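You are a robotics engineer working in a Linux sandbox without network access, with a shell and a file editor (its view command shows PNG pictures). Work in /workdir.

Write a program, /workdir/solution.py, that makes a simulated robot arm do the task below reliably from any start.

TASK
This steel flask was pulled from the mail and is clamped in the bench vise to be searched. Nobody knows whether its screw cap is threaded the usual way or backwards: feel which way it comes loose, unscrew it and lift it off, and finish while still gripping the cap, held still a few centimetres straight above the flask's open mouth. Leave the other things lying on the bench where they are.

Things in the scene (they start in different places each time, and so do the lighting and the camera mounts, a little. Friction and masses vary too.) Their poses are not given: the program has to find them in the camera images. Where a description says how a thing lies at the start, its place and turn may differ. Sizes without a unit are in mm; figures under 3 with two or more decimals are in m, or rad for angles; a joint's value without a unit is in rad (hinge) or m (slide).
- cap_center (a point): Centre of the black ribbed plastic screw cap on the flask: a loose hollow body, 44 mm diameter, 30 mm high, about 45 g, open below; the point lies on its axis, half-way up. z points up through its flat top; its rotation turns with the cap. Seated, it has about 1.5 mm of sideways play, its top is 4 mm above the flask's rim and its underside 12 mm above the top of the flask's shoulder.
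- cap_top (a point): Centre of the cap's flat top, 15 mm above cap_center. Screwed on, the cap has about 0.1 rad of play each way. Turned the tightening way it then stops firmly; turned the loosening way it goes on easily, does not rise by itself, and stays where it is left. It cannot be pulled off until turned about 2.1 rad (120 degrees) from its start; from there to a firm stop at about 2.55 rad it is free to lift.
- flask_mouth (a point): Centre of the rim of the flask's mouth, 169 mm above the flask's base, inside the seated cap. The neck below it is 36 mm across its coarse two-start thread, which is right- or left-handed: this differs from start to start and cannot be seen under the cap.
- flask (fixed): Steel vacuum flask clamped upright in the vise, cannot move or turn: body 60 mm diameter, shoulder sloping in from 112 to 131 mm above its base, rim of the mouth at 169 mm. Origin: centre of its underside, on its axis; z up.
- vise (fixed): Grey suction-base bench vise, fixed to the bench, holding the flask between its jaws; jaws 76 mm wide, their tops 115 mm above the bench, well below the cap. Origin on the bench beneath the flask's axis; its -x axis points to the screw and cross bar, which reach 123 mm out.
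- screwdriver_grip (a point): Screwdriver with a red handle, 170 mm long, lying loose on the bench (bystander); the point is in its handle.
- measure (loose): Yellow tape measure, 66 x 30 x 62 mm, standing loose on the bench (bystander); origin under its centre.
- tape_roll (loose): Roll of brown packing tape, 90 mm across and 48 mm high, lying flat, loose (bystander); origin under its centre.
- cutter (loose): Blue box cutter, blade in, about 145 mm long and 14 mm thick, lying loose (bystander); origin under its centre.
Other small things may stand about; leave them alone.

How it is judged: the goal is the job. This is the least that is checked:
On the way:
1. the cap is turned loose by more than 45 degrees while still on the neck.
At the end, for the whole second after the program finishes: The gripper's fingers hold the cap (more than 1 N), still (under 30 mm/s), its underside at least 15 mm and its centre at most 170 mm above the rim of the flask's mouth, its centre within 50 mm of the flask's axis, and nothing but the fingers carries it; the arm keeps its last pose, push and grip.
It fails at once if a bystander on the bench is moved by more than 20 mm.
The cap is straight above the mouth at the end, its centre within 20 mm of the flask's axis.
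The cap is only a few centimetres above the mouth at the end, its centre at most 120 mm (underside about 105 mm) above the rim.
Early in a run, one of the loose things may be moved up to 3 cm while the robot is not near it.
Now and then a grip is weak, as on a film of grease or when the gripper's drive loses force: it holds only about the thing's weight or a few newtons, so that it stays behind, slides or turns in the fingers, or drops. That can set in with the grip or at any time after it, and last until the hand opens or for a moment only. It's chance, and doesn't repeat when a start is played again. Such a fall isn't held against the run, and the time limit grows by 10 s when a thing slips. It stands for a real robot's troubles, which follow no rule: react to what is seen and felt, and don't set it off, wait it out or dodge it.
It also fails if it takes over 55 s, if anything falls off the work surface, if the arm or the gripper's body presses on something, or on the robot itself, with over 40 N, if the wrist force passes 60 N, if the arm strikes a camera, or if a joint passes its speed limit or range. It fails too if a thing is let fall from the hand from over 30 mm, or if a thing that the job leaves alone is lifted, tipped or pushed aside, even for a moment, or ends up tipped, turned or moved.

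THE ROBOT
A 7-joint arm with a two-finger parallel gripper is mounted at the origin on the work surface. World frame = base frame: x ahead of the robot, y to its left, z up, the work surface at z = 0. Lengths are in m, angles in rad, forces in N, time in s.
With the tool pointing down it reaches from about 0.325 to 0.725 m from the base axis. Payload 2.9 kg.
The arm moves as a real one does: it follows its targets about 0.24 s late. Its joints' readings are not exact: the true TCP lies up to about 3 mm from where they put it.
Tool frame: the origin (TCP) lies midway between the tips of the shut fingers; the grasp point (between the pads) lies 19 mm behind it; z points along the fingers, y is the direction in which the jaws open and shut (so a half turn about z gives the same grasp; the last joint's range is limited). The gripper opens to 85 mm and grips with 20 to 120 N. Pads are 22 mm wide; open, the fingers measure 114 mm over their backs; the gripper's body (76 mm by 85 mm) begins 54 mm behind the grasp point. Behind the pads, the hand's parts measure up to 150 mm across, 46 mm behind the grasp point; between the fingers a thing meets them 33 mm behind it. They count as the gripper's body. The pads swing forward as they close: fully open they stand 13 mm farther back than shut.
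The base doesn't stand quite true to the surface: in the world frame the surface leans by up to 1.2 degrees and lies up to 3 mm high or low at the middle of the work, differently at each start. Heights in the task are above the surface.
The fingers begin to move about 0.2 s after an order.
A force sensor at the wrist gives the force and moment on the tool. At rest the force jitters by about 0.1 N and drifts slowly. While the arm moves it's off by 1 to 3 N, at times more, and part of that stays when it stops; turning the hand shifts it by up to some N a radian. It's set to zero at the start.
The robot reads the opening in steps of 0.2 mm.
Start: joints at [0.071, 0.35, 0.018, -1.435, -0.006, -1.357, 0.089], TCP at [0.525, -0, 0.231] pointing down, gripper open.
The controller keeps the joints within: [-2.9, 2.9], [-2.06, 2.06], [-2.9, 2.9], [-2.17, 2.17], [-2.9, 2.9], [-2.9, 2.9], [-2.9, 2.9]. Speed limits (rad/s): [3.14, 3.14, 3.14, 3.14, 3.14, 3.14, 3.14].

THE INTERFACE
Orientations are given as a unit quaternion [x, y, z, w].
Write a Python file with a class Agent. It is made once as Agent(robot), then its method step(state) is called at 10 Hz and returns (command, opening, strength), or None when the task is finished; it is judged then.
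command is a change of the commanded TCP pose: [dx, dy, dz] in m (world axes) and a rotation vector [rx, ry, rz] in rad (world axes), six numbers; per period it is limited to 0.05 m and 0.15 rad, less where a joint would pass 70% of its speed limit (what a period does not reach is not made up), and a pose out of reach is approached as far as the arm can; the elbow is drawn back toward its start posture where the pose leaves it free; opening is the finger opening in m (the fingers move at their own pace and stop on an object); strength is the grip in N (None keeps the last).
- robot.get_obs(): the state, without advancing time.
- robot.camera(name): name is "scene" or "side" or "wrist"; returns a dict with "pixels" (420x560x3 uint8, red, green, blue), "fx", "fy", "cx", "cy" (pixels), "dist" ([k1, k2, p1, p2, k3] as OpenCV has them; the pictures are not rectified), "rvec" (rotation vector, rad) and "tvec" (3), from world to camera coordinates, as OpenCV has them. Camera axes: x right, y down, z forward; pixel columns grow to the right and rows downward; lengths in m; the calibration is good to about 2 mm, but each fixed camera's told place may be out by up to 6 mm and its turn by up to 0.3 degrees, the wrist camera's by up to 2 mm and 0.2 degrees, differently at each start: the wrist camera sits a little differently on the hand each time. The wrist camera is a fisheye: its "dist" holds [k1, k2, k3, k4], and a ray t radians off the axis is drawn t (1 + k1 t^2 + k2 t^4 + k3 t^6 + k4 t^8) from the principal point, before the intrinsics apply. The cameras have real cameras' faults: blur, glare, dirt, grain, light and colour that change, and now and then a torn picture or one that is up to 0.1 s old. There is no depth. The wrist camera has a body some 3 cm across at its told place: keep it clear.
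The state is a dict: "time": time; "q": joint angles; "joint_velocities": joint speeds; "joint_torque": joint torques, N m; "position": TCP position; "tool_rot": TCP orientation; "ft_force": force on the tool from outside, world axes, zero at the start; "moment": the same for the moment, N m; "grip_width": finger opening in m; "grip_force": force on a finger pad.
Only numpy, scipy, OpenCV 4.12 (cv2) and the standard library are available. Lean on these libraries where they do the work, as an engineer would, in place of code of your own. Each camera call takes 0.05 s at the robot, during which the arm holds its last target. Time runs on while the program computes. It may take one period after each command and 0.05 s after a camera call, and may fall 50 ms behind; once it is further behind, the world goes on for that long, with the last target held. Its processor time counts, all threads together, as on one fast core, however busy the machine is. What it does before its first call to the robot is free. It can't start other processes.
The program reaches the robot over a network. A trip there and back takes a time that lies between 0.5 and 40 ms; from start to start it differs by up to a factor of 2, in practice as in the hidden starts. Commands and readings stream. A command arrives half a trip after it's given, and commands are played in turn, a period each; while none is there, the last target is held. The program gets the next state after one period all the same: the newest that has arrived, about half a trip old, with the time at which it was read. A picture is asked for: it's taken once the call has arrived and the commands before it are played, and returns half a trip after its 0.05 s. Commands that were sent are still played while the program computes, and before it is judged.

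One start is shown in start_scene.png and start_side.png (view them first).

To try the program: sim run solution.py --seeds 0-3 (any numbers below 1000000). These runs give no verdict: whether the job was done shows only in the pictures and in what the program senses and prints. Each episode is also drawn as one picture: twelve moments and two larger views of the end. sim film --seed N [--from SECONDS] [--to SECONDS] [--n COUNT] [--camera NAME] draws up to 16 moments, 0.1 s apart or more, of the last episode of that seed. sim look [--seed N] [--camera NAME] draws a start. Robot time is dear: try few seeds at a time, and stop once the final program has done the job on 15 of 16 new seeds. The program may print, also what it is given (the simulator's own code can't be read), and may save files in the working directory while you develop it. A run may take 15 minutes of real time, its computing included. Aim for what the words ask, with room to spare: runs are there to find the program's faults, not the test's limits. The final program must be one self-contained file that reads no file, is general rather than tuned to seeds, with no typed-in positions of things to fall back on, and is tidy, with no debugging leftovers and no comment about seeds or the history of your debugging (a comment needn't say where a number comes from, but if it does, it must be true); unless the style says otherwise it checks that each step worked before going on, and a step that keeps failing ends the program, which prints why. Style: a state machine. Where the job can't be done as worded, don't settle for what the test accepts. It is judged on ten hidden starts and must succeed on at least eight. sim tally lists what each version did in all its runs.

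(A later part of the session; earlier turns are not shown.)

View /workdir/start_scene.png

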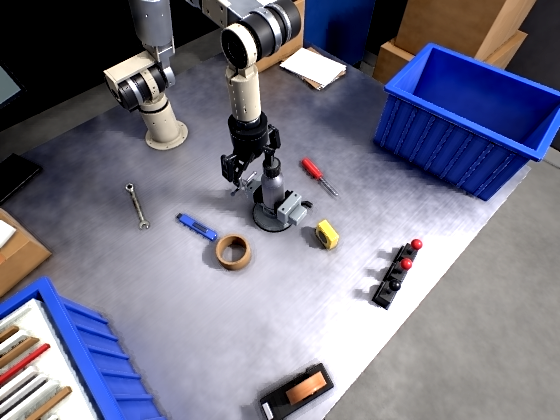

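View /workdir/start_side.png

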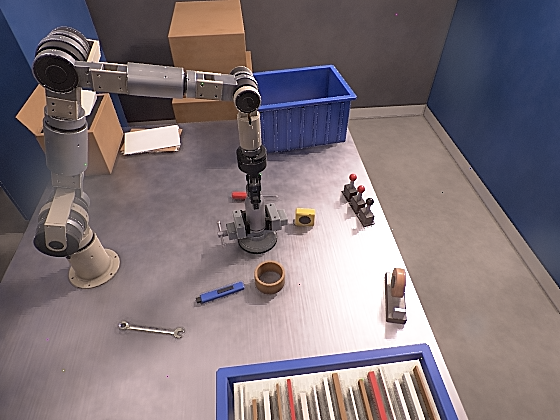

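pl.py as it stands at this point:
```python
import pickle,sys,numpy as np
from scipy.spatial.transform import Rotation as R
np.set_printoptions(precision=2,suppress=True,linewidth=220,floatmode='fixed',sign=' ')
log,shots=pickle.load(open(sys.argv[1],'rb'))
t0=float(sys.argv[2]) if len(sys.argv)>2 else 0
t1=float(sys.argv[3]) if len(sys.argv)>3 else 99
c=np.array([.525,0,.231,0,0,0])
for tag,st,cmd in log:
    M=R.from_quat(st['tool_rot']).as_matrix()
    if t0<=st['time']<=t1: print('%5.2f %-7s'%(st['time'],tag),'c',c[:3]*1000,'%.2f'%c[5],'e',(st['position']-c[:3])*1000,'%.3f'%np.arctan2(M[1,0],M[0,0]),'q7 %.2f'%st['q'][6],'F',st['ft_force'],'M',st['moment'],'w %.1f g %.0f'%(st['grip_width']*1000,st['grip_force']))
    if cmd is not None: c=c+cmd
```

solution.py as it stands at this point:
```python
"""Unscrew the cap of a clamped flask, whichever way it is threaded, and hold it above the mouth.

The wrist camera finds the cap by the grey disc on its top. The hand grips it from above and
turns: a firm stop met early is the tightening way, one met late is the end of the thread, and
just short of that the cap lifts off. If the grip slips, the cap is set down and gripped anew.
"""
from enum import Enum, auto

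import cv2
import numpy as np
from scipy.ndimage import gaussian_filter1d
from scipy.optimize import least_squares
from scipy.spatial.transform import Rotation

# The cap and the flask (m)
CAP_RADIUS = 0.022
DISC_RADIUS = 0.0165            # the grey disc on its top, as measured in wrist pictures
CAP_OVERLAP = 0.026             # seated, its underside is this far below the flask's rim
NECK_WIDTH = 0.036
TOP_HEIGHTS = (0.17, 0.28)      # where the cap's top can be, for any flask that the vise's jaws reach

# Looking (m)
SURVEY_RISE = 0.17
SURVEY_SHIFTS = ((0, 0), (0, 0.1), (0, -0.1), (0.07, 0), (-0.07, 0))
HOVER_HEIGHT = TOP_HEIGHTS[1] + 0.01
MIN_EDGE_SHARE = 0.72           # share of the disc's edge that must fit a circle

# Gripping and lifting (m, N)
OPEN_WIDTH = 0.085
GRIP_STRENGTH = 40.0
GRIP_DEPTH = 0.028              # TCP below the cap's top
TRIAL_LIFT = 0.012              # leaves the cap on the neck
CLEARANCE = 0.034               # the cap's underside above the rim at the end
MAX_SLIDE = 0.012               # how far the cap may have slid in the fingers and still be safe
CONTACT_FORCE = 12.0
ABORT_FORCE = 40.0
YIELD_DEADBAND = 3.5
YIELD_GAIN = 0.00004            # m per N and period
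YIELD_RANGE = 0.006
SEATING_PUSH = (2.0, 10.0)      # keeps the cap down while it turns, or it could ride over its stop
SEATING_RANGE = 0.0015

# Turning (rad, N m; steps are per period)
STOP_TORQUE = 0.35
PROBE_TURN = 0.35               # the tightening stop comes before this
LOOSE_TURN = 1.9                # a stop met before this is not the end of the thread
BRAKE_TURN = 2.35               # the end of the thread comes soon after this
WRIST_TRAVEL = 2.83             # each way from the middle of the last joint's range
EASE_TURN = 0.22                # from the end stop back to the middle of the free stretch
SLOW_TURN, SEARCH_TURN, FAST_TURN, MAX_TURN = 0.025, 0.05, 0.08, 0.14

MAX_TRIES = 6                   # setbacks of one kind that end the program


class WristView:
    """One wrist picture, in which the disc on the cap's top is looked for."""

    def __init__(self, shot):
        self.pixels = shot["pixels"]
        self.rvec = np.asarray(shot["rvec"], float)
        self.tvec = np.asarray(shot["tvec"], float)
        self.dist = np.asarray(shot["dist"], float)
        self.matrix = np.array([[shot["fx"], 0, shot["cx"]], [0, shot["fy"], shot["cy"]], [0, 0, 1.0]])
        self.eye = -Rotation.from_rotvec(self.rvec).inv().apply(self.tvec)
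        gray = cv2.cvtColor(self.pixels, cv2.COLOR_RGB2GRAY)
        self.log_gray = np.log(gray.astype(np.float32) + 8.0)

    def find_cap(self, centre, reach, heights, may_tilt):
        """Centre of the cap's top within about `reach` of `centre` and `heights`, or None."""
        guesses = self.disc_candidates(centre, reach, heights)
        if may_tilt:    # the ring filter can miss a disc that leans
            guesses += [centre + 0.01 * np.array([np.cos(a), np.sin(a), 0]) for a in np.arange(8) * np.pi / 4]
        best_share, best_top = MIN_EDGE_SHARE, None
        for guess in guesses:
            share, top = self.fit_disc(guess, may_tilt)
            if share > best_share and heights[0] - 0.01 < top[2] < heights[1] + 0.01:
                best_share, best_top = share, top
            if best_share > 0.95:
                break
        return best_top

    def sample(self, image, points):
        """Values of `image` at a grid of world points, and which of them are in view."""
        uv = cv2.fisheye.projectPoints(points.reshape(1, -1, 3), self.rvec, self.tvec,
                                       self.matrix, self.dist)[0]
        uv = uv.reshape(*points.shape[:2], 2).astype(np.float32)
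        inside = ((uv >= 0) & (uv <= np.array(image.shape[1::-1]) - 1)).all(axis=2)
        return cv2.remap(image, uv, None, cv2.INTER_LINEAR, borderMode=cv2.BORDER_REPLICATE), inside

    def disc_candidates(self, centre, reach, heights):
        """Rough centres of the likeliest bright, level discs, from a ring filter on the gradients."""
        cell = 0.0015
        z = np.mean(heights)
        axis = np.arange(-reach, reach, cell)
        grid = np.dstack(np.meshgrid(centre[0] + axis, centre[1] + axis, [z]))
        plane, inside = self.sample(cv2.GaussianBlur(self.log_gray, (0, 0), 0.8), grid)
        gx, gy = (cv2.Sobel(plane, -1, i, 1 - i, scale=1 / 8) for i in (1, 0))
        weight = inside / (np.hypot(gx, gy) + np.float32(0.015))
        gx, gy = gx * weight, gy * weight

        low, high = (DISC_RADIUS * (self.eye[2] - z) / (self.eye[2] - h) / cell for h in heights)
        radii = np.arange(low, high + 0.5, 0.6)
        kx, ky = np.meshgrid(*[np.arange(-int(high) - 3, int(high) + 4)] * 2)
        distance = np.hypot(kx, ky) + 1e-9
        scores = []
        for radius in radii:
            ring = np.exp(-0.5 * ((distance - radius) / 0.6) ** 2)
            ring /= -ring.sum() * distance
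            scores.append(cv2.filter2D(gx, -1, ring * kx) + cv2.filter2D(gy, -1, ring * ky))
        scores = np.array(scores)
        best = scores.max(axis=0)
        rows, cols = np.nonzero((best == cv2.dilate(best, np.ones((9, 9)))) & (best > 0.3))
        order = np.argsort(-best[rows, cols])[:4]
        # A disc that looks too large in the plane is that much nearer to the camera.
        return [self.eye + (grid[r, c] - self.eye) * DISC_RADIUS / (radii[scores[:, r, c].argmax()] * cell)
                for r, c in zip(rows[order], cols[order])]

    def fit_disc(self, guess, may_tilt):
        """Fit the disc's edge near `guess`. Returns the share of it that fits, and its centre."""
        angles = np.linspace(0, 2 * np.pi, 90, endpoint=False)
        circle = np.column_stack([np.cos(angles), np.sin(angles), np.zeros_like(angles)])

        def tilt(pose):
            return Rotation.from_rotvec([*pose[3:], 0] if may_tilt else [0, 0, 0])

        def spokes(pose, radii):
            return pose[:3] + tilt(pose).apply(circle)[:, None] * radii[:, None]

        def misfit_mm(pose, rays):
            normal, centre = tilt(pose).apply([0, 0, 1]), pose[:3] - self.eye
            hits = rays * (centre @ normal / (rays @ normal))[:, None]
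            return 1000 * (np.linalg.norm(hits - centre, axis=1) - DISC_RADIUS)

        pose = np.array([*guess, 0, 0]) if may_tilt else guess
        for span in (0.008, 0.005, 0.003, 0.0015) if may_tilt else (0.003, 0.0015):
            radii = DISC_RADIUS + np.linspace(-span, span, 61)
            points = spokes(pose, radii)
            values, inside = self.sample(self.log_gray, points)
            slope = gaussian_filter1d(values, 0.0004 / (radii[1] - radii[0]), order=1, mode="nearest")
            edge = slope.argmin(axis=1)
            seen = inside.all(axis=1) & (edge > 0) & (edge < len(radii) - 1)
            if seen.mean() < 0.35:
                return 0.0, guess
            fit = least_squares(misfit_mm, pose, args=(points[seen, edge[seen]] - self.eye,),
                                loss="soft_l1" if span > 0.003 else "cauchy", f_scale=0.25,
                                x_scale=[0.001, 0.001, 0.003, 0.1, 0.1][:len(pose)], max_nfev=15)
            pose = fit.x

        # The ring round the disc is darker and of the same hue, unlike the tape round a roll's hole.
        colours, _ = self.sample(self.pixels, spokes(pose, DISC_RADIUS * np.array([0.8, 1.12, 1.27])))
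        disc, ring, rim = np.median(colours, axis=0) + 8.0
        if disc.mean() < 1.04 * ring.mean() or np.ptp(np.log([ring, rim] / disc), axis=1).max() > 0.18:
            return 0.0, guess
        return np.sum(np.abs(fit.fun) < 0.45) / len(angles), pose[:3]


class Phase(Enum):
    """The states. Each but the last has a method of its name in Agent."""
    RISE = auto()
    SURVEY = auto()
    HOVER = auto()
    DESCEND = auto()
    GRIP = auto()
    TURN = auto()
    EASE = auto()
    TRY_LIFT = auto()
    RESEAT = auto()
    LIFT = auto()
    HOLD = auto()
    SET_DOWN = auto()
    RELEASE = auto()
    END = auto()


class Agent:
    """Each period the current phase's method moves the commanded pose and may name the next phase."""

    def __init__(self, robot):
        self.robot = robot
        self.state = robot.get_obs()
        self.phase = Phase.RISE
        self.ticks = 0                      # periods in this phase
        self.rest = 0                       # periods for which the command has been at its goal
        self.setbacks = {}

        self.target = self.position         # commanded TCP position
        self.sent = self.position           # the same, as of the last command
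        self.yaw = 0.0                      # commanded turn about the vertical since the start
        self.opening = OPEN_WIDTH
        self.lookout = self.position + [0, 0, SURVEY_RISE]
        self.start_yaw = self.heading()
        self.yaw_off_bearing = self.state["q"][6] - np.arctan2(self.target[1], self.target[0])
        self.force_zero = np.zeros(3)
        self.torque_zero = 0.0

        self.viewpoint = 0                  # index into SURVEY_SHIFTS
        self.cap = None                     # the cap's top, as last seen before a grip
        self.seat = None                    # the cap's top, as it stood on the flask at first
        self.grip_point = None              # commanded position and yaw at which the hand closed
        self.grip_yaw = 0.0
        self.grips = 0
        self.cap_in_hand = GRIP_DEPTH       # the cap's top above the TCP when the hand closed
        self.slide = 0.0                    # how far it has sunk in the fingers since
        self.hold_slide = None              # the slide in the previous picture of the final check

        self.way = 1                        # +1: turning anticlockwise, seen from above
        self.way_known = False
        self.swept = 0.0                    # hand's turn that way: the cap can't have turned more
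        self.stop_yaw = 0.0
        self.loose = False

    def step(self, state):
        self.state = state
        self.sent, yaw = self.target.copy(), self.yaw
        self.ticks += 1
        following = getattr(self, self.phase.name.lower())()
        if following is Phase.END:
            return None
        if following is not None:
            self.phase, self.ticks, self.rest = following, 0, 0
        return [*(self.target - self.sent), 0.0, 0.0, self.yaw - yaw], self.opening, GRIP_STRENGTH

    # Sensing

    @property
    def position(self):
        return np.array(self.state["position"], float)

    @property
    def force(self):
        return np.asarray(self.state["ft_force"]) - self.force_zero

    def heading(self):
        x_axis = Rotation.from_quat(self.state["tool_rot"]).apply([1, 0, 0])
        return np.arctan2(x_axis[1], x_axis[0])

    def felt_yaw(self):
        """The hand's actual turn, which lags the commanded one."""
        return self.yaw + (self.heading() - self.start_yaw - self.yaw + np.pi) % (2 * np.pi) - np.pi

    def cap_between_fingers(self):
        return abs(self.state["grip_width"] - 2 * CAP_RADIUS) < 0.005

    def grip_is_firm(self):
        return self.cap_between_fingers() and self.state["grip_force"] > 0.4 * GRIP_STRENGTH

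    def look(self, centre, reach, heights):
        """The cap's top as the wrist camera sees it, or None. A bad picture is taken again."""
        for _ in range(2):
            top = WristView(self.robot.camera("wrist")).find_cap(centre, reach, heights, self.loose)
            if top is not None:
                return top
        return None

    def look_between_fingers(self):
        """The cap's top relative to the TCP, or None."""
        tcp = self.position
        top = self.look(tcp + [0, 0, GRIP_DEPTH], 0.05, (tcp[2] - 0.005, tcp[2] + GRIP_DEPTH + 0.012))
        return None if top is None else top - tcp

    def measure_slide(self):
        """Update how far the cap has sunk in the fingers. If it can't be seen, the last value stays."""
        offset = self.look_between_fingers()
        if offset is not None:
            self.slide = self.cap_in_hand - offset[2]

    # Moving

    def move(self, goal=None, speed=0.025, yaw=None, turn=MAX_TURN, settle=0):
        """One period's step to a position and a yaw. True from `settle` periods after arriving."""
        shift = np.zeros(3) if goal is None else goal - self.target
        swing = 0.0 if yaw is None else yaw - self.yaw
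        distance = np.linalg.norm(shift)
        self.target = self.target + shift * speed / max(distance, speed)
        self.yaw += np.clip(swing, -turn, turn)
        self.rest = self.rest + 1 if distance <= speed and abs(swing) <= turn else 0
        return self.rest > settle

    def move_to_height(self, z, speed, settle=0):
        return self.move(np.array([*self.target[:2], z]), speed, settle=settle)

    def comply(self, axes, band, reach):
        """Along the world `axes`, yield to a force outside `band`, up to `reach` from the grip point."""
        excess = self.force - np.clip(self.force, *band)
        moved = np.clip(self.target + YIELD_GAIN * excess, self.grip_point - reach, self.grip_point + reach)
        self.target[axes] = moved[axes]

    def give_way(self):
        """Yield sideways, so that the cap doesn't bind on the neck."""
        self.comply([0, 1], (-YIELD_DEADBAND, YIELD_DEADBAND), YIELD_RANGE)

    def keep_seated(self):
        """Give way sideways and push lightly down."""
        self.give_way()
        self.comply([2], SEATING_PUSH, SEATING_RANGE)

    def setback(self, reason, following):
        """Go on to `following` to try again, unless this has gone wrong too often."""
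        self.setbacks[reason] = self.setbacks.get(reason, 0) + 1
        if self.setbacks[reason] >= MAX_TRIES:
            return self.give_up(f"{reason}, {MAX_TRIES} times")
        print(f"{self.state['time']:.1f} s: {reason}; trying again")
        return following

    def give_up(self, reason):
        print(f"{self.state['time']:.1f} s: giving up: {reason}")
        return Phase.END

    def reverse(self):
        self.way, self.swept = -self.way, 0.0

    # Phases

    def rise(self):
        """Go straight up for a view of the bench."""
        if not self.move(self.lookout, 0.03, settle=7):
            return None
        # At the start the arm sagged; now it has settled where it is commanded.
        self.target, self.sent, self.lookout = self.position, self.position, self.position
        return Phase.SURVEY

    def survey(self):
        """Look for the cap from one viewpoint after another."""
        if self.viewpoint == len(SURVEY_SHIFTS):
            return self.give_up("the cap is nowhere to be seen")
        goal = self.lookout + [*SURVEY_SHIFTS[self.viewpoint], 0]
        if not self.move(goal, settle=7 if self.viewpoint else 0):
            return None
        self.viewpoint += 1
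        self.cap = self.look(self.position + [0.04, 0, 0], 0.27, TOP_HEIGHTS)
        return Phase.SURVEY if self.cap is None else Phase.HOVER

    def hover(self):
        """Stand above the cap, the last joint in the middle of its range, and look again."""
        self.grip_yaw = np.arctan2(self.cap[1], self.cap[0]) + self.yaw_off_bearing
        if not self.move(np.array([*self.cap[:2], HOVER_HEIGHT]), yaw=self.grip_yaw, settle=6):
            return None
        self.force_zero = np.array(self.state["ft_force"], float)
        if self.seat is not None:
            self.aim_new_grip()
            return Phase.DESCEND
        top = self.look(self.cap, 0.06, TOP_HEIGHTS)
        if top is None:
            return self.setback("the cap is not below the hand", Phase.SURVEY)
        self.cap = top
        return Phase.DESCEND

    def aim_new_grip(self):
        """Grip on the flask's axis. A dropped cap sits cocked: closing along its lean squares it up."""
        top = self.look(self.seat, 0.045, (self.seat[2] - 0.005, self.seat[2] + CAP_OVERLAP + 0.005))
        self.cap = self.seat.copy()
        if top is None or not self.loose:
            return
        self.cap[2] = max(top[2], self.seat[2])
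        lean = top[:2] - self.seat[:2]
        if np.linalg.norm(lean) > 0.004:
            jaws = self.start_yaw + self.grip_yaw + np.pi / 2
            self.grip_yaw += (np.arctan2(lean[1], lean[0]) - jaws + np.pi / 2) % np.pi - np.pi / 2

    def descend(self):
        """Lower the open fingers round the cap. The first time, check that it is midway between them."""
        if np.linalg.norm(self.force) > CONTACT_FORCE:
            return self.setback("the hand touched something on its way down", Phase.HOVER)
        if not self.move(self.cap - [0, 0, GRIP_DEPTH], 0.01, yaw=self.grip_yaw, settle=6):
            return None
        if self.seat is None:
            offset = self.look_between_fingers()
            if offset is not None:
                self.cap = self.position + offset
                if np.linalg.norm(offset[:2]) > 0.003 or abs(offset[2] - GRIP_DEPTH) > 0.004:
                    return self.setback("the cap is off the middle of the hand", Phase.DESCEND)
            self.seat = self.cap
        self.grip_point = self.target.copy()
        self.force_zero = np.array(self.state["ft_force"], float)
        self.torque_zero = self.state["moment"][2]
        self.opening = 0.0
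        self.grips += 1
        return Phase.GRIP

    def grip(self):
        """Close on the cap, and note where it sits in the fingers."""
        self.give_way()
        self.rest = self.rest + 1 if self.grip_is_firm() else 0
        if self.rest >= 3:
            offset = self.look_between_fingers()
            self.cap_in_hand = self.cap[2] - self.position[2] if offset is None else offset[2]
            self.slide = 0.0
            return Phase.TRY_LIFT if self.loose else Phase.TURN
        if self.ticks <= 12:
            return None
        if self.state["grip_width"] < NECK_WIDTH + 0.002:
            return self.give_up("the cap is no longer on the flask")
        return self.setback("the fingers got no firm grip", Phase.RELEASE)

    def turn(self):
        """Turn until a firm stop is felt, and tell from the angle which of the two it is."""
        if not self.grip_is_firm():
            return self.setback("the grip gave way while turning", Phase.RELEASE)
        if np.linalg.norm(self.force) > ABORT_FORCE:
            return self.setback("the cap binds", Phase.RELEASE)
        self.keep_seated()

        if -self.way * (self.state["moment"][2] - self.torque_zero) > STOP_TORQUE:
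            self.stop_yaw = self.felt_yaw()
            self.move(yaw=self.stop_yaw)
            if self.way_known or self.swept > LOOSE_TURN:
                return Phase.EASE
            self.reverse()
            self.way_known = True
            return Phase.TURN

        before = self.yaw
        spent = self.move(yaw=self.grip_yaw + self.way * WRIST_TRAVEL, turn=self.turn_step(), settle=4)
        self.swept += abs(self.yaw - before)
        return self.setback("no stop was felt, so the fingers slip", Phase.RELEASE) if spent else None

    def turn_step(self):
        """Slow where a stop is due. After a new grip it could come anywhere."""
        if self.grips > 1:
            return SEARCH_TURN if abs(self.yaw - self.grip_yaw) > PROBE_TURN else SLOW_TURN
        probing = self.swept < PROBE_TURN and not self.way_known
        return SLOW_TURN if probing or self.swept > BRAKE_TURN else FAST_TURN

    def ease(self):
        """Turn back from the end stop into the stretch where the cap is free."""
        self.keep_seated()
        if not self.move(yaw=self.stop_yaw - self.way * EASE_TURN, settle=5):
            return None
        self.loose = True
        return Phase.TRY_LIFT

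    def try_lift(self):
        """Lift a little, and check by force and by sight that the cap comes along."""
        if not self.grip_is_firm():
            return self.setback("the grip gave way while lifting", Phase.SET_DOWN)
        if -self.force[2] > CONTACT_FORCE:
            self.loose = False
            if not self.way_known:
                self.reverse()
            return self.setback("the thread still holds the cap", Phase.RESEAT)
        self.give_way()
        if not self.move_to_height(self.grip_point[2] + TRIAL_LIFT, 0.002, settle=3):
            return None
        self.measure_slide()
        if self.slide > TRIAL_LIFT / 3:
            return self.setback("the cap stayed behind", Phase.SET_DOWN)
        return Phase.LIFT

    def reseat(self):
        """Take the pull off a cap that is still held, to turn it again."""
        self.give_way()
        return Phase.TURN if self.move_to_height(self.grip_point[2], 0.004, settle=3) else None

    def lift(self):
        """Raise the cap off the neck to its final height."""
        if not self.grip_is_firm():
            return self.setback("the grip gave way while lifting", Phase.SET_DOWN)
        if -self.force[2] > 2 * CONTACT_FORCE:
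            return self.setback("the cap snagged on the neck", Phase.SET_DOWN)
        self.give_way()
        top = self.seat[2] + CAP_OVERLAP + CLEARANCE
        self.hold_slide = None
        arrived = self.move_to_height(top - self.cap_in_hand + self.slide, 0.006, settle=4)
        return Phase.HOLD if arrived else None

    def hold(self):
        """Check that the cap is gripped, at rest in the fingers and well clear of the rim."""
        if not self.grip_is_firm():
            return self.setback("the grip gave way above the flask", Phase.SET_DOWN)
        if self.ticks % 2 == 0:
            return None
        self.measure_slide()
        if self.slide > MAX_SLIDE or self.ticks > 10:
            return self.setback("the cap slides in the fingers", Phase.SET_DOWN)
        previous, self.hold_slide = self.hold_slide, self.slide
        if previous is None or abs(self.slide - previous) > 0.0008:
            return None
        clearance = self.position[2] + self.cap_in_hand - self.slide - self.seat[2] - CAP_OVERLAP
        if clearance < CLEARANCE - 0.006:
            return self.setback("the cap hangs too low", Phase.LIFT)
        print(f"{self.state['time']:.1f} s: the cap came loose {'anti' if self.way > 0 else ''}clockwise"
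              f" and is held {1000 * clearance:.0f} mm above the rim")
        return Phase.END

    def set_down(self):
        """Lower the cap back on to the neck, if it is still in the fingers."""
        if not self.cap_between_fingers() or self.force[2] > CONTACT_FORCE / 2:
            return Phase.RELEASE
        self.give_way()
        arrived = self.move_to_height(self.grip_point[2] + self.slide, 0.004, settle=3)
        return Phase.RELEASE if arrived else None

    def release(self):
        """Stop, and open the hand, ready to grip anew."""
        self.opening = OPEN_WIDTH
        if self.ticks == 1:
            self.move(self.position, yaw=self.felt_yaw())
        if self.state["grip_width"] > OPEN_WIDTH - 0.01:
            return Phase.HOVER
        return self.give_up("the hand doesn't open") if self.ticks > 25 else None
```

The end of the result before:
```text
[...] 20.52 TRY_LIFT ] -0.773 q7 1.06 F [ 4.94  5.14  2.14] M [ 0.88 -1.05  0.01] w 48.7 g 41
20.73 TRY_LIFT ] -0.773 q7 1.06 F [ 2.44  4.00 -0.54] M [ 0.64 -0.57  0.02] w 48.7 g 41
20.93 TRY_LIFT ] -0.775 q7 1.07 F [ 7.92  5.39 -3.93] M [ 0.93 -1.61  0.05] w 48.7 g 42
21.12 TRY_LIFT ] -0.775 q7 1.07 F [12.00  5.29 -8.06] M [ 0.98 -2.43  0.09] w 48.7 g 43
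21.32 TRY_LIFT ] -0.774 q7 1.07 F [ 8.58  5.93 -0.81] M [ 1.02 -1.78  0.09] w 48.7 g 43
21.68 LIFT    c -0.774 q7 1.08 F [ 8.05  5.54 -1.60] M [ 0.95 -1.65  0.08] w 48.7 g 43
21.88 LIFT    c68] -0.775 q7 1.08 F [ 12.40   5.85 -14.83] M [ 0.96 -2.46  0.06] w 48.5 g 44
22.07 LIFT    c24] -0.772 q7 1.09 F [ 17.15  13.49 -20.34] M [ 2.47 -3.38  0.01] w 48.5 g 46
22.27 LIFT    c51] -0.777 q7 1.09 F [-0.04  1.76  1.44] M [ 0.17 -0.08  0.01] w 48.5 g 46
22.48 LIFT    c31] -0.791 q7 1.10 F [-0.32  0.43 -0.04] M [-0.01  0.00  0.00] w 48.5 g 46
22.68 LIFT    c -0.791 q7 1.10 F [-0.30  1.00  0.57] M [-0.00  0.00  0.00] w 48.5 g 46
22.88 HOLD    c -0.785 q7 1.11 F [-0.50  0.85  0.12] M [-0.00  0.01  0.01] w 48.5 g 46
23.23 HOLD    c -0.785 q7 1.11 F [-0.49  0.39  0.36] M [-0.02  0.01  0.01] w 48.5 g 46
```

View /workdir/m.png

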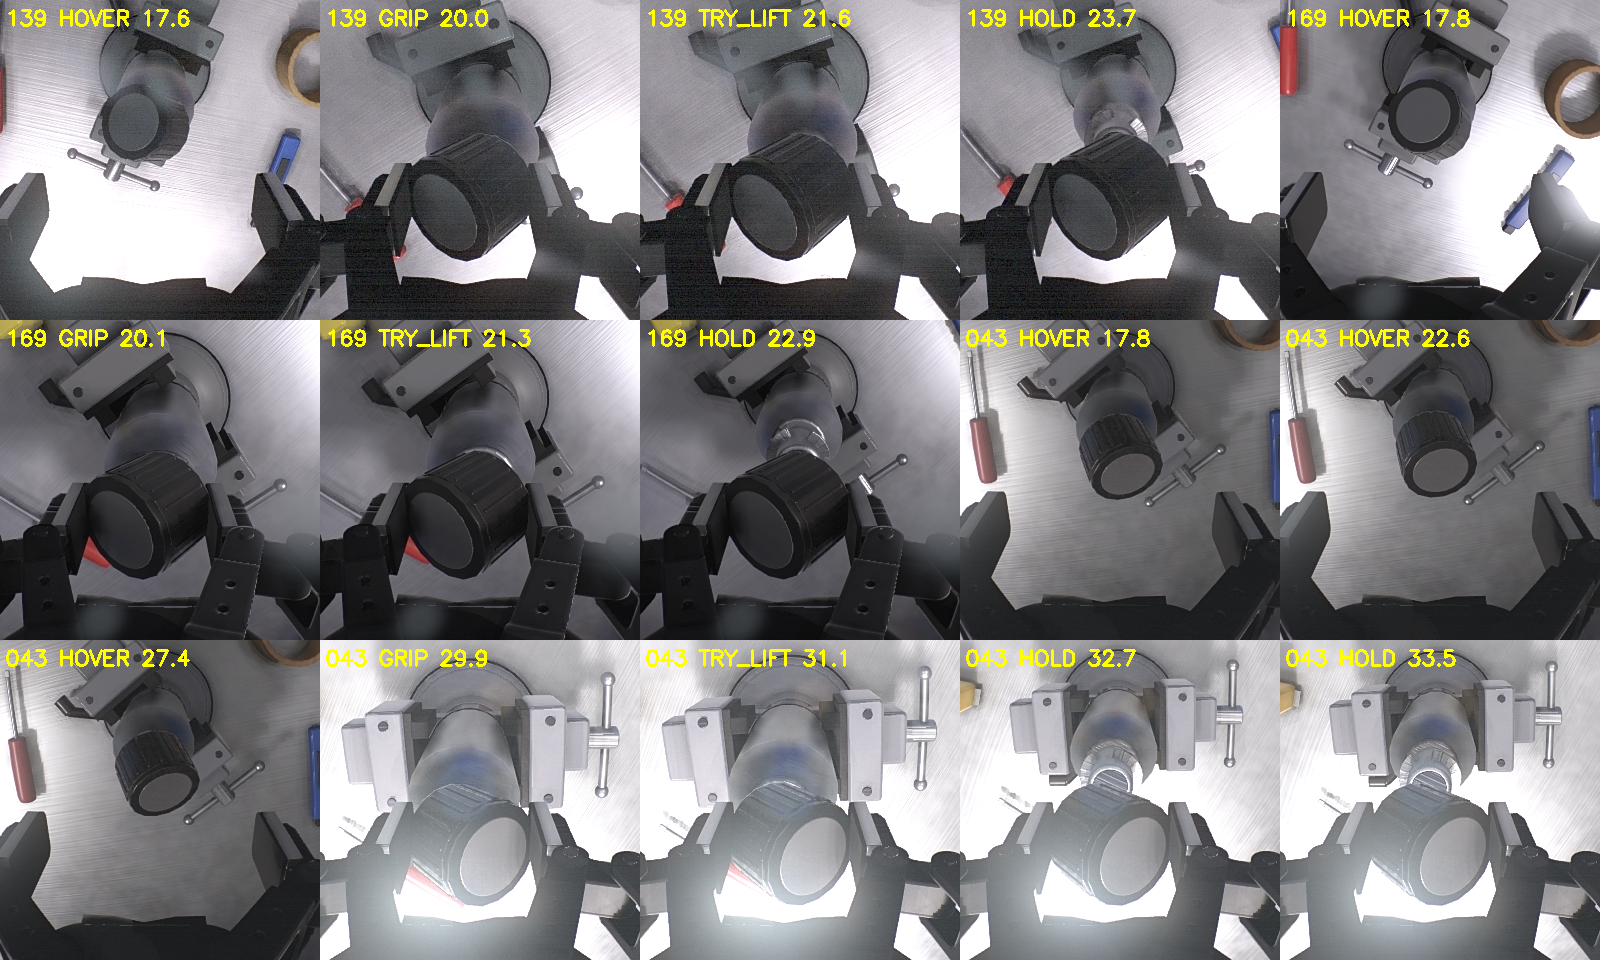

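```bash
cd /workdir; python3 - <<'E'
s=open('solution.py').read()
def rep(a,b):
    global s
    assert s.count(a)==1,a
    s=s.replace(a,b)
rep('''"""Grip on the flask's axis. A dropped cap sits cocked: closing along its lean squares it up."""''','''"""Aim at the cap on the flask. A dropped one sits cocked, and is gripped across its lean."""''')
rep('''        self.cap[2] = max(top[2], self.seat[2])
        lean = top[:2] - self.seat[:2]
''','''        lean = top[:2] - self.seat[:2]
        self.cap = np.array([*(self.seat[:2] + lean / 2), max(top[2], self.seat[2])])
''')
rep('''            jaws = self.start_yaw + self.grip_yaw + np.pi / 2
            self.grip_yaw += (np.arctan2(lean[1], lean[0]) - jaws + np.pi / 2) % np.pi - np.pi / 2
''','''            swing = np.arctan2(lean[1], lean[0]) - self.start_yaw - self.grip_yaw
            self.grip_yaw += (swing + np.pi / 2) % np.pi - np.pi / 2
''')
rep('''abs(self.state["grip_width"] - 2 * CAP_RADIUS) < 0.005''','''CAP_WIDTHS[0] < self.state["grip_width"] < CAP_WIDTHS[1]''')
rep('''< NECK_WIDTH + 0.002''','''< CAP_WIDTHS[0]''')
rep("NECK_WIDTH = 0.036\n","")
rep("CAP_RADIUS = 0.022\n","CAP_WIDTHS = (0.039, 0.054)     # between the fingers: wider than the neck, at most its diagonal\n")
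rep("# The cap and the flask (m)","# The cap (m)")
rep("# where the cap's top can be","# where its top can be")
open('solution.py','w').write(s)
E
cat solution.py wrap.txt inj_drop.txt > dev.py; sim run dev.py --seeds 6-9 | tee out.txt; for f in $(grep -o 'data/r[0-9]*.pkl' out.txt); do echo; python3 pl.py $f | tail -36 | awk 'NR%3==0'| cut -c1-15,70-; done
```

```text
seed 6: ran (41.23 s, 0.05 s of it while the program computed)
  peaks (forces smoothed over 0.04 s; joint_speed as a share of its limit): {'wrist_N': 25.33, 'joint_speed': 0.43}
  printed:
    13.7 s: the grip gave way above the flask; trying again
    20.7 s: the thread still holds the cap; trying again
    27.4 s: the thread still holds the cap; trying again
    30.4 s: the thread still holds the cap; trying again
    33.6 s: the thread still holds the cap; trying again
    36.8 s: the thread still holds the cap; trying again
    39.9 s: giving up: the thread still holds the cap, 6 times
    RISE@0.0 SURVEY@1.3 HOVER@1.5 DESCEND@2.8 GRIP@4.4 TURN@5.3 EASE@10.7 TRY_LIFT@11.4 LIFT@12.3 HOLD@13.6 SET_DOWN@13.8 RELEASE@14.3 HOVER@15.2 DESCEND@17.7 GRIP@19.2 TRY_LIFT@20.1 RESEAT@20.8 TURN@21.5 EASE@26.3 TRY_LIFT@27.0 RESEAT@27.5 TURN@28.0 EASE@29.1 TRY_LIFT@29.8 RESEAT@30.5 TURN@31.1 EASE@32.3 TRY_LIFT@33.0 RESEAT@33.7 TURN@34.3 EASE@35.5 TRY_LIFT@36.2 RESEAT@36.9 TURN@37.5 EASE@38.6 TRY_LIFT@39.3
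    /workdir/data/r1515444.pkl seat [0.5716 0.0699 0.2365] slide 0.0000 maxMz 0.84 q7 2.57 shots 8 dxy [0.0081 0.0044]
seed 7: ran (24.12 s, 0.06 s of it while the program computed)
  peaks (forces smoothed over 0.04 s; joint_speed as a share of its limit): {'wrist_N': 21.34, 'joint_speed': 0.44}
  printed:
    13.8 s: the grip gave way above the flask; trying again
    22.7 s: the cap came loose clockwise and is held 35 mm above the rim
    RISE@0.0 SURVEY@1.3 HOVER@1.5 DESCEND@2.9 GRIP@4.5 TURN@5.4 EASE@10.7 TRY_LIFT@11.4 LIFT@12.3 HOLD@13.6 SET_DOWN@13.9 RELEASE@14.4 HOVER@15.3 DESCEND@17.8 GRIP@19.3 TRY_LIFT@20.2 LIFT@21.3 HOLD@22.5
    /workdir/data/r1511587.pkl seat [0.5668 0.1106 0.2362] slide -0.0002 maxMz 0.78 q7 2.60 shots 11 dxy [-0.0006 -0.0012]
seed 8: ran (24.39 s, 0.06 s of it while the program computed)
  peaks (forces smoothed over 0.04 s; joint_speed as a share of its limit): {'wrist_N': 16.36, 'joint_speed': 0.44}
  printed:
    13.9 s: the grip gave way above the flask; trying again
    23.0 s: the cap came loose anticlockwise and is held 35 mm above the rim
    RISE@0.0 SURVEY@1.3 HOVER@1.5 DESCEND@2.9 GRIP@4.5 TURN@5.4 EASE@10.8 TRY_LIFT@11.5 LIFT@12.5 HOLD@13.8 SET_DOWN@14.1 RELEASE@14.6 HOVER@15.4 DESCEND@17.9 GRIP@19.4 TRY_LIFT@20.3 LIFT@21.4 HOLD@22.7
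    /workdir/data/r1511730.pkl seat [0.5049 0.1302 0.2343] slide 0.0000 maxMz 0.89 q7 2.60 shots 11 dxy [0.0063 0.0047]
seed 9: ran (34.92 s, 0.62 s of it while the program computed)
  peaks (forces smoothed over 0.04 s; joint_speed as a share of its limit): {'wrist_N': 18.22, 'joint_speed': 0.44}
  printed:
    7.0 s: the grip gave way while turning; trying again
    20.0 s: the grip gave way above the flask; trying again
    26.1 s: the grip gave way while lifting; trying again
    33.5 s: the cap came loose anticlockwise and is held 34 mm above the rim
    RISE@0.0 SURVEY@1.3 HOVER@1.5 DESCEND@3.0 GRIP@4.6 TURN@5.5 RELEASE@7.1 HOVER@7.7 DESCEND@8.8 GRIP@10.3 TURN@11.2 EASE@16.8 TRY_LIFT@17.4 LIFT@18.7 HOLD@19.7 SET_DOWN@20.1 RELEASE@20.4 HOVER@21.3 DESCEND@23.5 GRIP@25.0 TRY_LIFT@26.1 SET_DOWN@26.2 RELEASE@26.6 HOVER@27.2 DESCEND@28.4 GRIP@29.9 TRY_LIFT@30.8 LIFT@31.9 HOLD@33.2
    /workdir/data/r1514404.pkl seat [ 0.4956 -0.1464  0.2368] slide -0.0001 maxMz 1.34 q7 2.24 shots 15 dxy [-0.      0.0004]
seed 6 drawn, picture: /workdir/pics/film_32_6.png
seed 7 drawn, picture: /workdir/pics/film_32_7.png
seed 8 drawn, picture: /workdir/pics/film_32_8.png
seed 9 drawn, picture: /workdir/pics/film_32_9.png
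4 run

36.60 TRY_LIFT  0.520 q7 -0.30 F [-0.71  0.53 -2.68] M [ 0.07 -0.02 -0.02] w 43.2 g 46
36.90 RESEAT  c0.518 q7 -0.30 F [  6.36   0.72 -13.79] M [ 0.15 -1.42  0.02] w 43.2 g 45
37.20 RESEAT  c0.520 q7 -0.30 F [ 3.90  0.91  0.46] M [ 0.16 -0.86  0.02] w 43.2 g 46
37.50 TURN    c0.518 q7 -0.30 F [ 4.14 -0.05 -2.88] M [ 0.04 -0.90  0.01] w 43.2 g 46
37.80 TURN    c0.536 q7 -0.31 F [ 1.44 -0.69 -0.10] M [-0.07 -0.31 -0.01] w 43.2 g 46
38.10 TURN    c0.592 q7 -0.36 F [-0.52 -0.44 -0.14] M [-0.07  0.02 -0.02] w 43.2 g 46
38.40 TURN    c0.687 q7 -0.45 F [-2.73 -1.13  0.67] M [-0.07  0.34 -0.23] w 43.2 g 46
38.70 EASE    c0.788 q7 -0.55 F [-6.28 -0.55  2.49] M [ 0.11  0.76 -0.49] w 43.2 g 46
39.00 EASE    c0.604 q7 -0.38 F [ 1.39  1.43 -2.95] M [ 0.19 -0.38 -0.02] w 43.2 g 46
39.30 TRY_LIFT  0.518 q7 -0.30 F [-0.77  0.85  0.13] M [ 0.11  0.05 -0.02] w 43.2 g 46
39.60 TRY_LIFT  0.504 q7 -0.28 F [-0.51  0.28 -1.55] M [ 0.02 -0.02 -0.03] w 43.2 g 46
39.90 TRY_LIFT  0.503 q7 -0.28 F [  4.62   0.39 -11.77] M [ 0.07 -1.02  0.01] w 43.2 g 45

19.20 DESCEND c0.273 q7 0.06 F [ 0.03 -0.35 -0.35] M [-0.02  0.01 -0.00] w 85.0 g 0
19.50 GRIP    c0.273 q7 0.06 F [-0.29 -0.23 -0.38] M [-0.01  0.01  0.00] w 76.1 g 0
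19.80 GRIP    c0.273 q7 0.05 F [ 0.07 -0.21 -0.93] M [-0.01 -0.03  0.00] w 43.3 g 41
20.18 TRY_LIFT  0.272 q7 0.05 F [-0.10 -0.14 -0.32] M [-0.01  0.01  0.00] w 43.3 g 41
20.48 TRY_LIFT  0.272 q7 0.04 F [-0.66 -0.26 -0.46] M [-0.02  0.03  0.01] w 43.3 g 41
20.77 TRY_LIFT  0.272 q7 0.04 F [-0.53 -0.32 -0.10] M [-0.00  0.07 -0.00] w 43.3 g 41
21.07 TRY_LIFT  0.272 q7 0.04 F [-0.32 -0.27 -0.48] M [-0.02  0.02  0.01] w 43.3 g 41
21.46 LIFT    c6] 0.272 q7 0.03 F [-0.43 -0.32 -0.28] M [-0.02  0.01  0.01] w 43.3 g 41
21.76 LIFT    c0] 0.272 q7 0.03 F [ 0.14 -0.39 -0.78] M [-0.01  0.02  0.01] w 43.3 g 41
22.06 LIFT    c7] 0.272 q7 0.03 F [-0.36 -0.77 -0.07] M [-0.02  0.01  0.00] w 43.3 g 41
22.36 LIFT    c0.272 q7 0.03 F [-0.08 -0.42 -0.19] M [-0.02  0.00  0.01] w 43.3 g 41
22.73 HOLD    c0.272 q7 0.03 F [-0.06 -0.24 -0.43] M [-0.02  0.01  0.00] w 43.3 g 41

19.44 GRIP    c0.789 q7 -0.47 F [ 0.83  0.03  1.08] M [-0.01  0.01  0.01] w 85.0 g 0
19.74 GRIP    c0.789 q7 -0.46 F [ 0.79  0.05  0.95] M [-0.00  0.01  0.01] w 63.4 g 0
20.04 GRIP    c0.789 q7 -0.46 F [ 0.03 -0.11  4.52] M [-0.05  0.14 -0.01] w 43.3 g 42
20.43 TRY_LIFT  0.788 q7 -0.46 F [ 0.14 -0.28  5.31] M [-0.06  0.13 -0.01] w 43.3 g 42
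20.73 TRY_LIFT  0.788 q7 -0.46 F [ 1.16 -0.12  0.28] M [-0.01 -0.03  0.00] w 43.3 g 42
21.02 TRY_LIFT  0.789 q7 -0.46 F [ 4.87  1.25 -0.60] M [ 0.24 -0.83  0.05] w 43.3 g 42
21.41 LIFT    c0.790 q7 -0.45 F [ 8.61  1.31 -7.09] M [ 0.32 -1.44  0.03] w 43.3 g 42
21.71 LIFT    c6] 0.792 q7 -0.45 F [ 12.51   3.41 -11.97] M [ 0.72 -2.35  0.06] w 43.2 g 42
22.01 LIFT    c3] 0.788 q7 -0.45 F [ 2.04  0.48  0.13] M [ 0.12 -0.13  0.00] w 43.2 g 43
22.31 LIFT    c8] 0.789 q7 -0.45 F [ 1.29 -0.51  0.15] M [-0.00  0.01  0.00] w 43.2 g 43
22.61 LIFT    c0.789 q7 -0.45 F [ 1.14 -0.12  0.43] M [-0.00  0.01  0.01] w 43.2 g 43
22.99 HOLD    c0.789 q7 -0.45 F [ 0.95 -0.22  0.32] M [-0.00  0.01  0.00] w 43.2 g 43

29.95 GRIP    c -0.193 q7 -0.00 F [-0.31 -0.23 -0.06] M [ 0.00  0.00  0.01] w 85.0 g 0
30.25 GRIP    c -0.193 q7 -0.00 F [-0.23 -0.27  0.00] M [ 0.00  0.00  0.01] w 63.4 g 0
30.55 GRIP    c -0.193 q7 -0.00 F [-0.11 -0.31  4.35] M [ 0.08  0.02  0.01] w 43.2 g 41
30.94 TRY_LIFT ] -0.193 q7 -0.00 F [ 0.65 -0.38  4.70] M [ 0.04 -0.11  0.01] w 43.2 g 41
31.24 TRY_LIFT ] -0.197 q7 0.00 F [ 3.10 -0.83 -1.10] M [-0.13 -0.63  0.01] w 43.2 g 41
31.54 TRY_LIFT ] -0.195 q7 -0.00 F [ 1.69 -0.95 -1.15] M [-0.07 -0.40  0.01] w 43.2 g 41
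31.93 LIFT    c -0.194 q7 -0.00 F [ 0.04 -0.40 -0.75] M [-0.01 -0.06  0.01] w 43.2 g 41
32.23 LIFT    c52] -0.194 q7 -0.00 F [-0.41 -0.24 -0.99] M [-0.00 -0.01  0.00] w 43.2 g 41
32.52 LIFT    c50] -0.193 q7 -0.00 F [-1.05 -0.11 -0.90] M [-0.02  0.01  0.00] w 43.2 g 41
32.83 LIFT    c49] -0.193 q7 -0.00 F [ 0.23 -0.62 -1.26] M [-0.00 -0.00  0.01] w 43.2 g 41
33.12 LIFT    c -0.193 q7 -0.00 F [-0.30 -0.79 -0.60] M [-0.01 -0.00  0.01] w 43.2 g 41
33.51 HOLD    c -0.193 q7 -0.00 F [-0.22 -0.50 -0.92] M [ 0.00 -0.00  0.00] w 43.2 g 41
```

```bash
cd /workdir; python3 - <<'E'
s=open('solution.py').read()
def rep(a,b):
    global s
    assert s.count(a)==1,a
    s=s.replace(a,b)
rep("    RESEAT = auto()\n","    RESEAT = auto()\n    UNHOOK = auto()\n")
rep("""        self.grip_point = None  ""","""        self.cocked_axis = None             # the cap's axis, if it sits cocked after a fall
        self.grip_point = None  """)
rep("""        self.cap = self.seat.copy()
""","""        self.cap, self.cocked_axis = self.seat.copy(), None
""")
rep("""        if np.linalg.norm(lean) > 0.004:
""","""        if np.linalg.norm(lean) > 0.005:
            axis = np.array([*lean, CAP_OVERLAP])
            self.cocked_axis = axis / np.linalg.norm(axis)
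""")
rep("""            return Phase.TRY_LIFT if self.loose else Phase.TURN
""","""            if not self.loose:
                return Phase.TURN
            return Phase.TRY_LIFT if self.cocked_axis is None else Phase.UNHOOK
""")
a=s.index("    def lift(self)");b=s.index("    def hold(self)")
s=s[:a]+'''    def unhook(self):
        """Draw a cocked cap off along its own axis: straight up, it would catch under the thread."""
        if not self.grip_is_firm() or np.linalg.norm(self.force) > SNAG_FORCE:
            return self.setback("the cocked cap didn't come free", Phase.RELEASE)
        step = 0.002 * self.cocked_axis
        self.target += step
        self.grip_point[:2] += step[:2]
        self.give_way()
        return Phase.LIFT if self.target[2] > self.grip_point[2] + UNHOOK_LIFT else None

    def lift(self):
        """Raise the cap to its final height and, once it is off the neck, centre it on the flask."""
        if not self.grip_is_firm():
            return self.setback("the grip gave way while lifting", Phase.SET_DOWN)
        if -self.force[2] > SNAG_FORCE:
            return self.setback("the cap snagged on the neck", Phase.SET_DOWN)
        self.hold_slide = None
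        height = self.seat[2] + CAP_OVERLAP + CLEARANCE - self.cap_in_hand + self.slide
        if self.position[2] < height - CLEARANCE + 0.012:
            self.give_way()
            self.move_to_height(height, 0.006)
            return self.setback("the arm doesn't rise", Phase.SET_DOWN) if self.ticks > 30 else None
        return Phase.HOLD if self.move(np.array([*self.seat[:2], height]), 0.006, settle=4) else None

'''+s[b:]
rep("CONTACT_FORCE = 12.0\n","CONTACT_FORCE = 12.0\nSNAG_FORCE = 25.0\n")
rep("CLEARANCE = 0.034 ","UNHOOK_LIFT = 0.02\nCLEARANCE = 0.034 ")
open('solution.py','w').write(s)
E
cat solution.py wrap.txt inj_drop.txt > dev.py; sim run dev.py --seeds 6,8,9,10 | tee out.txt; for f in $(grep -o 'data/r[0-9]*.pkl' out.txt); do echo; python3 pl.py $f | tail -30 | awk 'NR%3==0'| cut -c1-15,70-; done
```

```text
seed 6: ran (26.3 s, 1.87 s of it while the program computed)
  peaks (forces smoothed over 0.04 s; joint_speed as a share of its limit): {'wrist_N': 17.1, 'joint_speed': 0.43}
  printed:
    13.7 s: the grip gave way above the flask; trying again
    24.5 s: the cap came loose anticlockwise and is held 36 mm above the rim
    RISE@0.0 SURVEY@1.3 HOVER@1.5 DESCEND@2.8 GRIP@4.4 TURN@5.3 EASE@10.7 TRY_LIFT@11.4 LIFT@12.3 HOLD@13.6 SET_DOWN@13.8 RELEASE@14.3 HOVER@15.2 DESCEND@18.1 GRIP@19.6 TRY_LIFT@20.9 LIFT@22.4 HOLD@23.8
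    /workdir/data/r1527003.pkl seat [0.5716 0.0699 0.2365] slide 0.0000 maxMz 0.79 q7 2.57 shots 16 dxy [ 0.0001 -0.0006]
seed 8: ran (24.61 s, 0.06 s of it while the program computed)
  peaks (forces smoothed over 0.04 s; joint_speed as a share of its limit): {'wrist_N': 15.37, 'joint_speed': 0.44}
  printed:
    13.9 s: the grip gave way above the flask; trying again
    23.2 s: the cap came loose anticlockwise and is held 36 mm above the rim
    RISE@0.0 SURVEY@1.3 HOVER@1.5 DESCEND@2.9 GRIP@4.5 TURN@5.4 EASE@10.8 TRY_LIFT@11.5 LIFT@12.5 HOLD@13.8 SET_DOWN@14.1 RELEASE@14.6 HOVER@15.4 DESCEND@17.9 GRIP@19.4 UNHOOK@20.3 LIFT@21.5 HOLD@22.9
    /workdir/data/r1525537.pkl seat [0.5049 0.1302 0.2343] slide 0.0001 maxMz 0.89 q7 2.60 shots 10 dxy [-0.0001 -0.0013]
seed 9: ran (22.28 s, 0.28 s of it while the program computed)
  peaks (forces smoothed over 0.04 s; joint_speed as a share of its limit): {'wrist_N': 15.69, 'joint_speed': 0.43}
  printed:
    14.0 s: the grip gave way above the flask; trying again
    20.9 s: giving up: the cap is no longer on the flask
    RISE@0.0 SURVEY@1.3 HOVER@1.5 DESCEND@3.0 GRIP@4.6 TURN@5.5 EASE@10.8 TRY_LIFT@11.5 LIFT@12.5 HOLD@13.8 SET_DOWN@14.1 RELEASE@14.6 HOVER@15.5 DESCEND@18.2 GRIP@19.8
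    /workdir/data/r1524821.pkl seat [ 0.4956 -0.1464  0.2368] slide 0.0010 maxMz 0.74 q7 2.58 shots 8 dxy [0.0003 0.0004]
seed 10: ran (29.23 s, 0.25 s of it while the program computed)
  peaks (forces smoothed over 0.04 s; joint_speed as a share of its limit): {'wrist_N': 19.36, 'joint_speed': 0.44}
  printed:
    14.3 s: the grip gave way above the flask; trying again
    20.9 s: the fingers got no firm grip; trying again
    27.8 s: the cap came loose clockwise and is held 35 mm above the rim
    RISE@0.0 SURVEY@1.3 HOVER@1.6 DESCEND@2.9 GRIP@4.5 TURN@5.4 EASE@11.1 TRY_LIFT@11.8 LIFT@12.8 HOLD@14.1 SET_DOWN@14.4 RELEASE@14.9 HOVER@15.8 DESCEND@18.1 GRIP@19.6 RELEASE@20.9 HOVER@21.6 DESCEND@22.6 GRIP@24.1 TRY_LIFT@25.1 LIFT@26.2 HOLD@27.5
    /workdir/data/r1526959.pkl seat [ 0.6086 -0.0798  0.2335] slide -0.0000 maxMz 1.03 q7 2.55 shots 12 dxy [ 0.0002 -0.0008]
seed 6 drawn, picture: /workdir/pics/film_36_6.png
seed 8 drawn, picture: /workdir/pics/film_36_8.png
seed 9 drawn, picture: /workdir/pics/film_36_9.png
seed 10 drawn, picture: /workdir/pics/film_36_10.png
4 run

20.12 GRIP    c0.204 q7 -0.03 F [ 0.01  0.09  0.34] M [ 0.01 -0.03 -0.02] w 48.7 g 41
20.96 TRY_LIFT  0.202 q7 -0.02 F [-0.67 -0.73  0.12] M [-0.15  0.09 -0.01] w 48.7 g 41
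21.26 TRY_LIFT  0.204 q7 -0.02 F [ 0.63 -2.63 -0.89] M [-0.57 -0.13 -0.01] w 48.7 g 41
21.56 TRY_LIFT  0.206 q7 -0.01 F [ 0.89 -3.44 -2.37] M [-0.59 -0.20 -0.00] w 48.5 g 42
22.45 LIFT    c0.202 q7 -0.01 F [-1.57 -5.42 -5.15] M [-1.02  0.24  0.01] w 48.5 g 42
22.75 LIFT    c6] 0.201 q7 -0.01 F [-2.15 -7.39 -8.20] M [-1.47  0.29  0.01] w 48.5 g 43
23.05 LIFT    c9] 0.202 q7 -0.00 F [-1.89  2.31 -0.50] M [ 0.21  0.11 -0.01] w 48.5 g 43
23.35 LIFT    c8] 0.210 q7 -0.00 F [-0.69  0.06  0.29] M [-0.02  0.01 -0.01] w 48.5 g 43
23.65 LIFT    c0.202 q7 0.00 F [-0.03 -0.06  0.41] M [-0.01  0.01 -0.01] w 48.5 g 43
24.48 HOLD    c0.204 q7 0.00 F [-0.19 -0.17  0.05] M [-0.01  0.01 -0.01] w 48.5 g 43

20.43 UNHOOK  c0.633 q7 -0.31 F [ 0.86 -0.44  0.16] M [-0.04 -0.05 -0.00] w 43.2 g 44
20.73 UNHOOK  c0.639 q7 -0.31 F [ 2.39 -0.59 -1.11] M [-0.08 -0.30  0.01] w 43.2 g 44
21.02 UNHOOK  c0.635 q7 -0.30 F [ 0.43 -0.01  0.60] M [-0.00  0.01  0.00] w 43.2 g 44
21.32 UNHOOK  c0.636 q7 -0.30 F [ 0.63 -0.01  0.59] M [-0.00  0.01  0.00] w 43.2 g 44
21.62 LIFT    c0.634 q7 -0.29 F [ 0.76 -0.19 -0.09] M [-0.00  0.01  0.01] w 43.2 g 44
21.93 LIFT    c4] 0.633 q7 -0.29 F [ 0.62 -0.34  0.28] M [-0.01  0.00  0.00] w 43.2 g 44
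22.23 LIFT    c1] 0.633 q7 -0.29 F [ 0.30 -0.56  0.13] M [-0.01 -0.00  0.00] w 43.2 g 44
22.52 LIFT    c0.634 q7 -0.29 F [ 0.88  0.36  0.45] M [-0.01  0.01  0.00] w 43.2 g 44
22.82 LIFT    c0.635 q7 -0.30 F [ 0.64 -0.60  0.34] M [-0.01  0.01  0.01] w 43.2 g 44
23.21 HOLD    c0.632 q7 -0.30 F [ 0.71 -0.09  0.49] M [-0.01  0.01 -0.00] w 43.2 g 44

18.25 DESCEND c -0.197 q7 -0.05 F [-0.17 -0.35  0.04] M [ 0.01 -0.00  0.01] w 85.0 g 0
18.55 DESCEND c -0.197 q7 -0.05 F [-0.29 -0.22  0.11] M [ 0.00 -0.00  0.01] w 85.0 g 0
18.85 DESCEND c -0.197 q7 -0.05 F [-0.68  0.36  0.54] M [ 0.01  0.01 -0.00] w 85.0 g 0
19.15 DESCEND c -0.197 q7 -0.05 F [-1.11 -1.01  0.34] M [ 0.01 -0.00  0.01] w 85.0 g 0
19.45 DESCEND c -0.197 q7 -0.04 F [-0.03 -0.21 -0.01] M [ 0.00 -0.00  0.01] w 85.0 g 0
19.75 GRIP    c -0.197 q7 -0.04 F [-0.16 -0.31  0.27] M [ 0.00 -0.00  0.01] w 85.0 g 0
20.05 GRIP    c -0.197 q7 -0.03 F [-0.03 -0.18 -0.31] M [-0.00 -0.00  0.00] w 63.4 g 0
20.35 GRIP    c -0.197 q7 -0.03 F [ 0.26  0.19 -0.98] M [ 0.16 -0.09 -0.01] w 33.7 g 45
20.65 GRIP    c -0.197 q7 -0.03 F [ 0.21  0.11 -4.39] M [ 0.14 -0.08 -0.02] w 33.7 g 45
20.95 GRIP    c -0.197 q7 -0.03 F [ 0.20  0.21 -7.09] M [ 0.17 -0.09 -0.01] w 33.7 g 44

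24.73 GRIP    c.050 q7 0.03 F [ 0.33 -1.03  2.93] M [-0.08 -0.04  0.00] w 43.2 g 41
25.21 TRY_LIFT 0.050 q7 0.03 F [ 0.11 -1.01  6.22] M [-0.06 -0.04 -0.00] w 43.2 g 42
25.51 TRY_LIFT 0.050 q7 0.03 F [-0.24 -1.00  0.26] M [-0.04  0.02 -0.00] w 43.2 g 41
25.81 TRY_LIFT 0.050 q7 0.03 F [-0.16 -0.84  0.33] M [-0.06  0.01  0.00] w 43.2 g 41
26.19 LIFT    c.050 q7 0.03 F [-0.08 -0.87  0.21] M [-0.05  0.03  0.01] w 43.2 g 41
26.49 LIFT    c -0.050 q7 0.03 F [-0.20 -0.74 -0.17] M [-0.02  0.00  0.00] w 43.2 g 41
26.79 LIFT    c -0.050 q7 0.03 F [ 0.34 -0.40  0.14] M [-0.01 -0.00  0.00] w 43.2 g 41
27.09 LIFT    c -0.048 q7 0.03 F [-0.02 -0.83  0.11] M [-0.01  0.00  0.01] w 43.2 g 41
27.39 LIFT    c.050 q7 0.03 F [-0.17 -0.60 -0.14] M [-0.01  0.00  0.00] w 43.2 g 41
27.77 HOLD    c.050 q7 0.03 F [-0.06 -0.65  0.07] M [-0.02  0.00  0.00] w 43.2 g 41
```

View /workdir/pics/film_36_9.png

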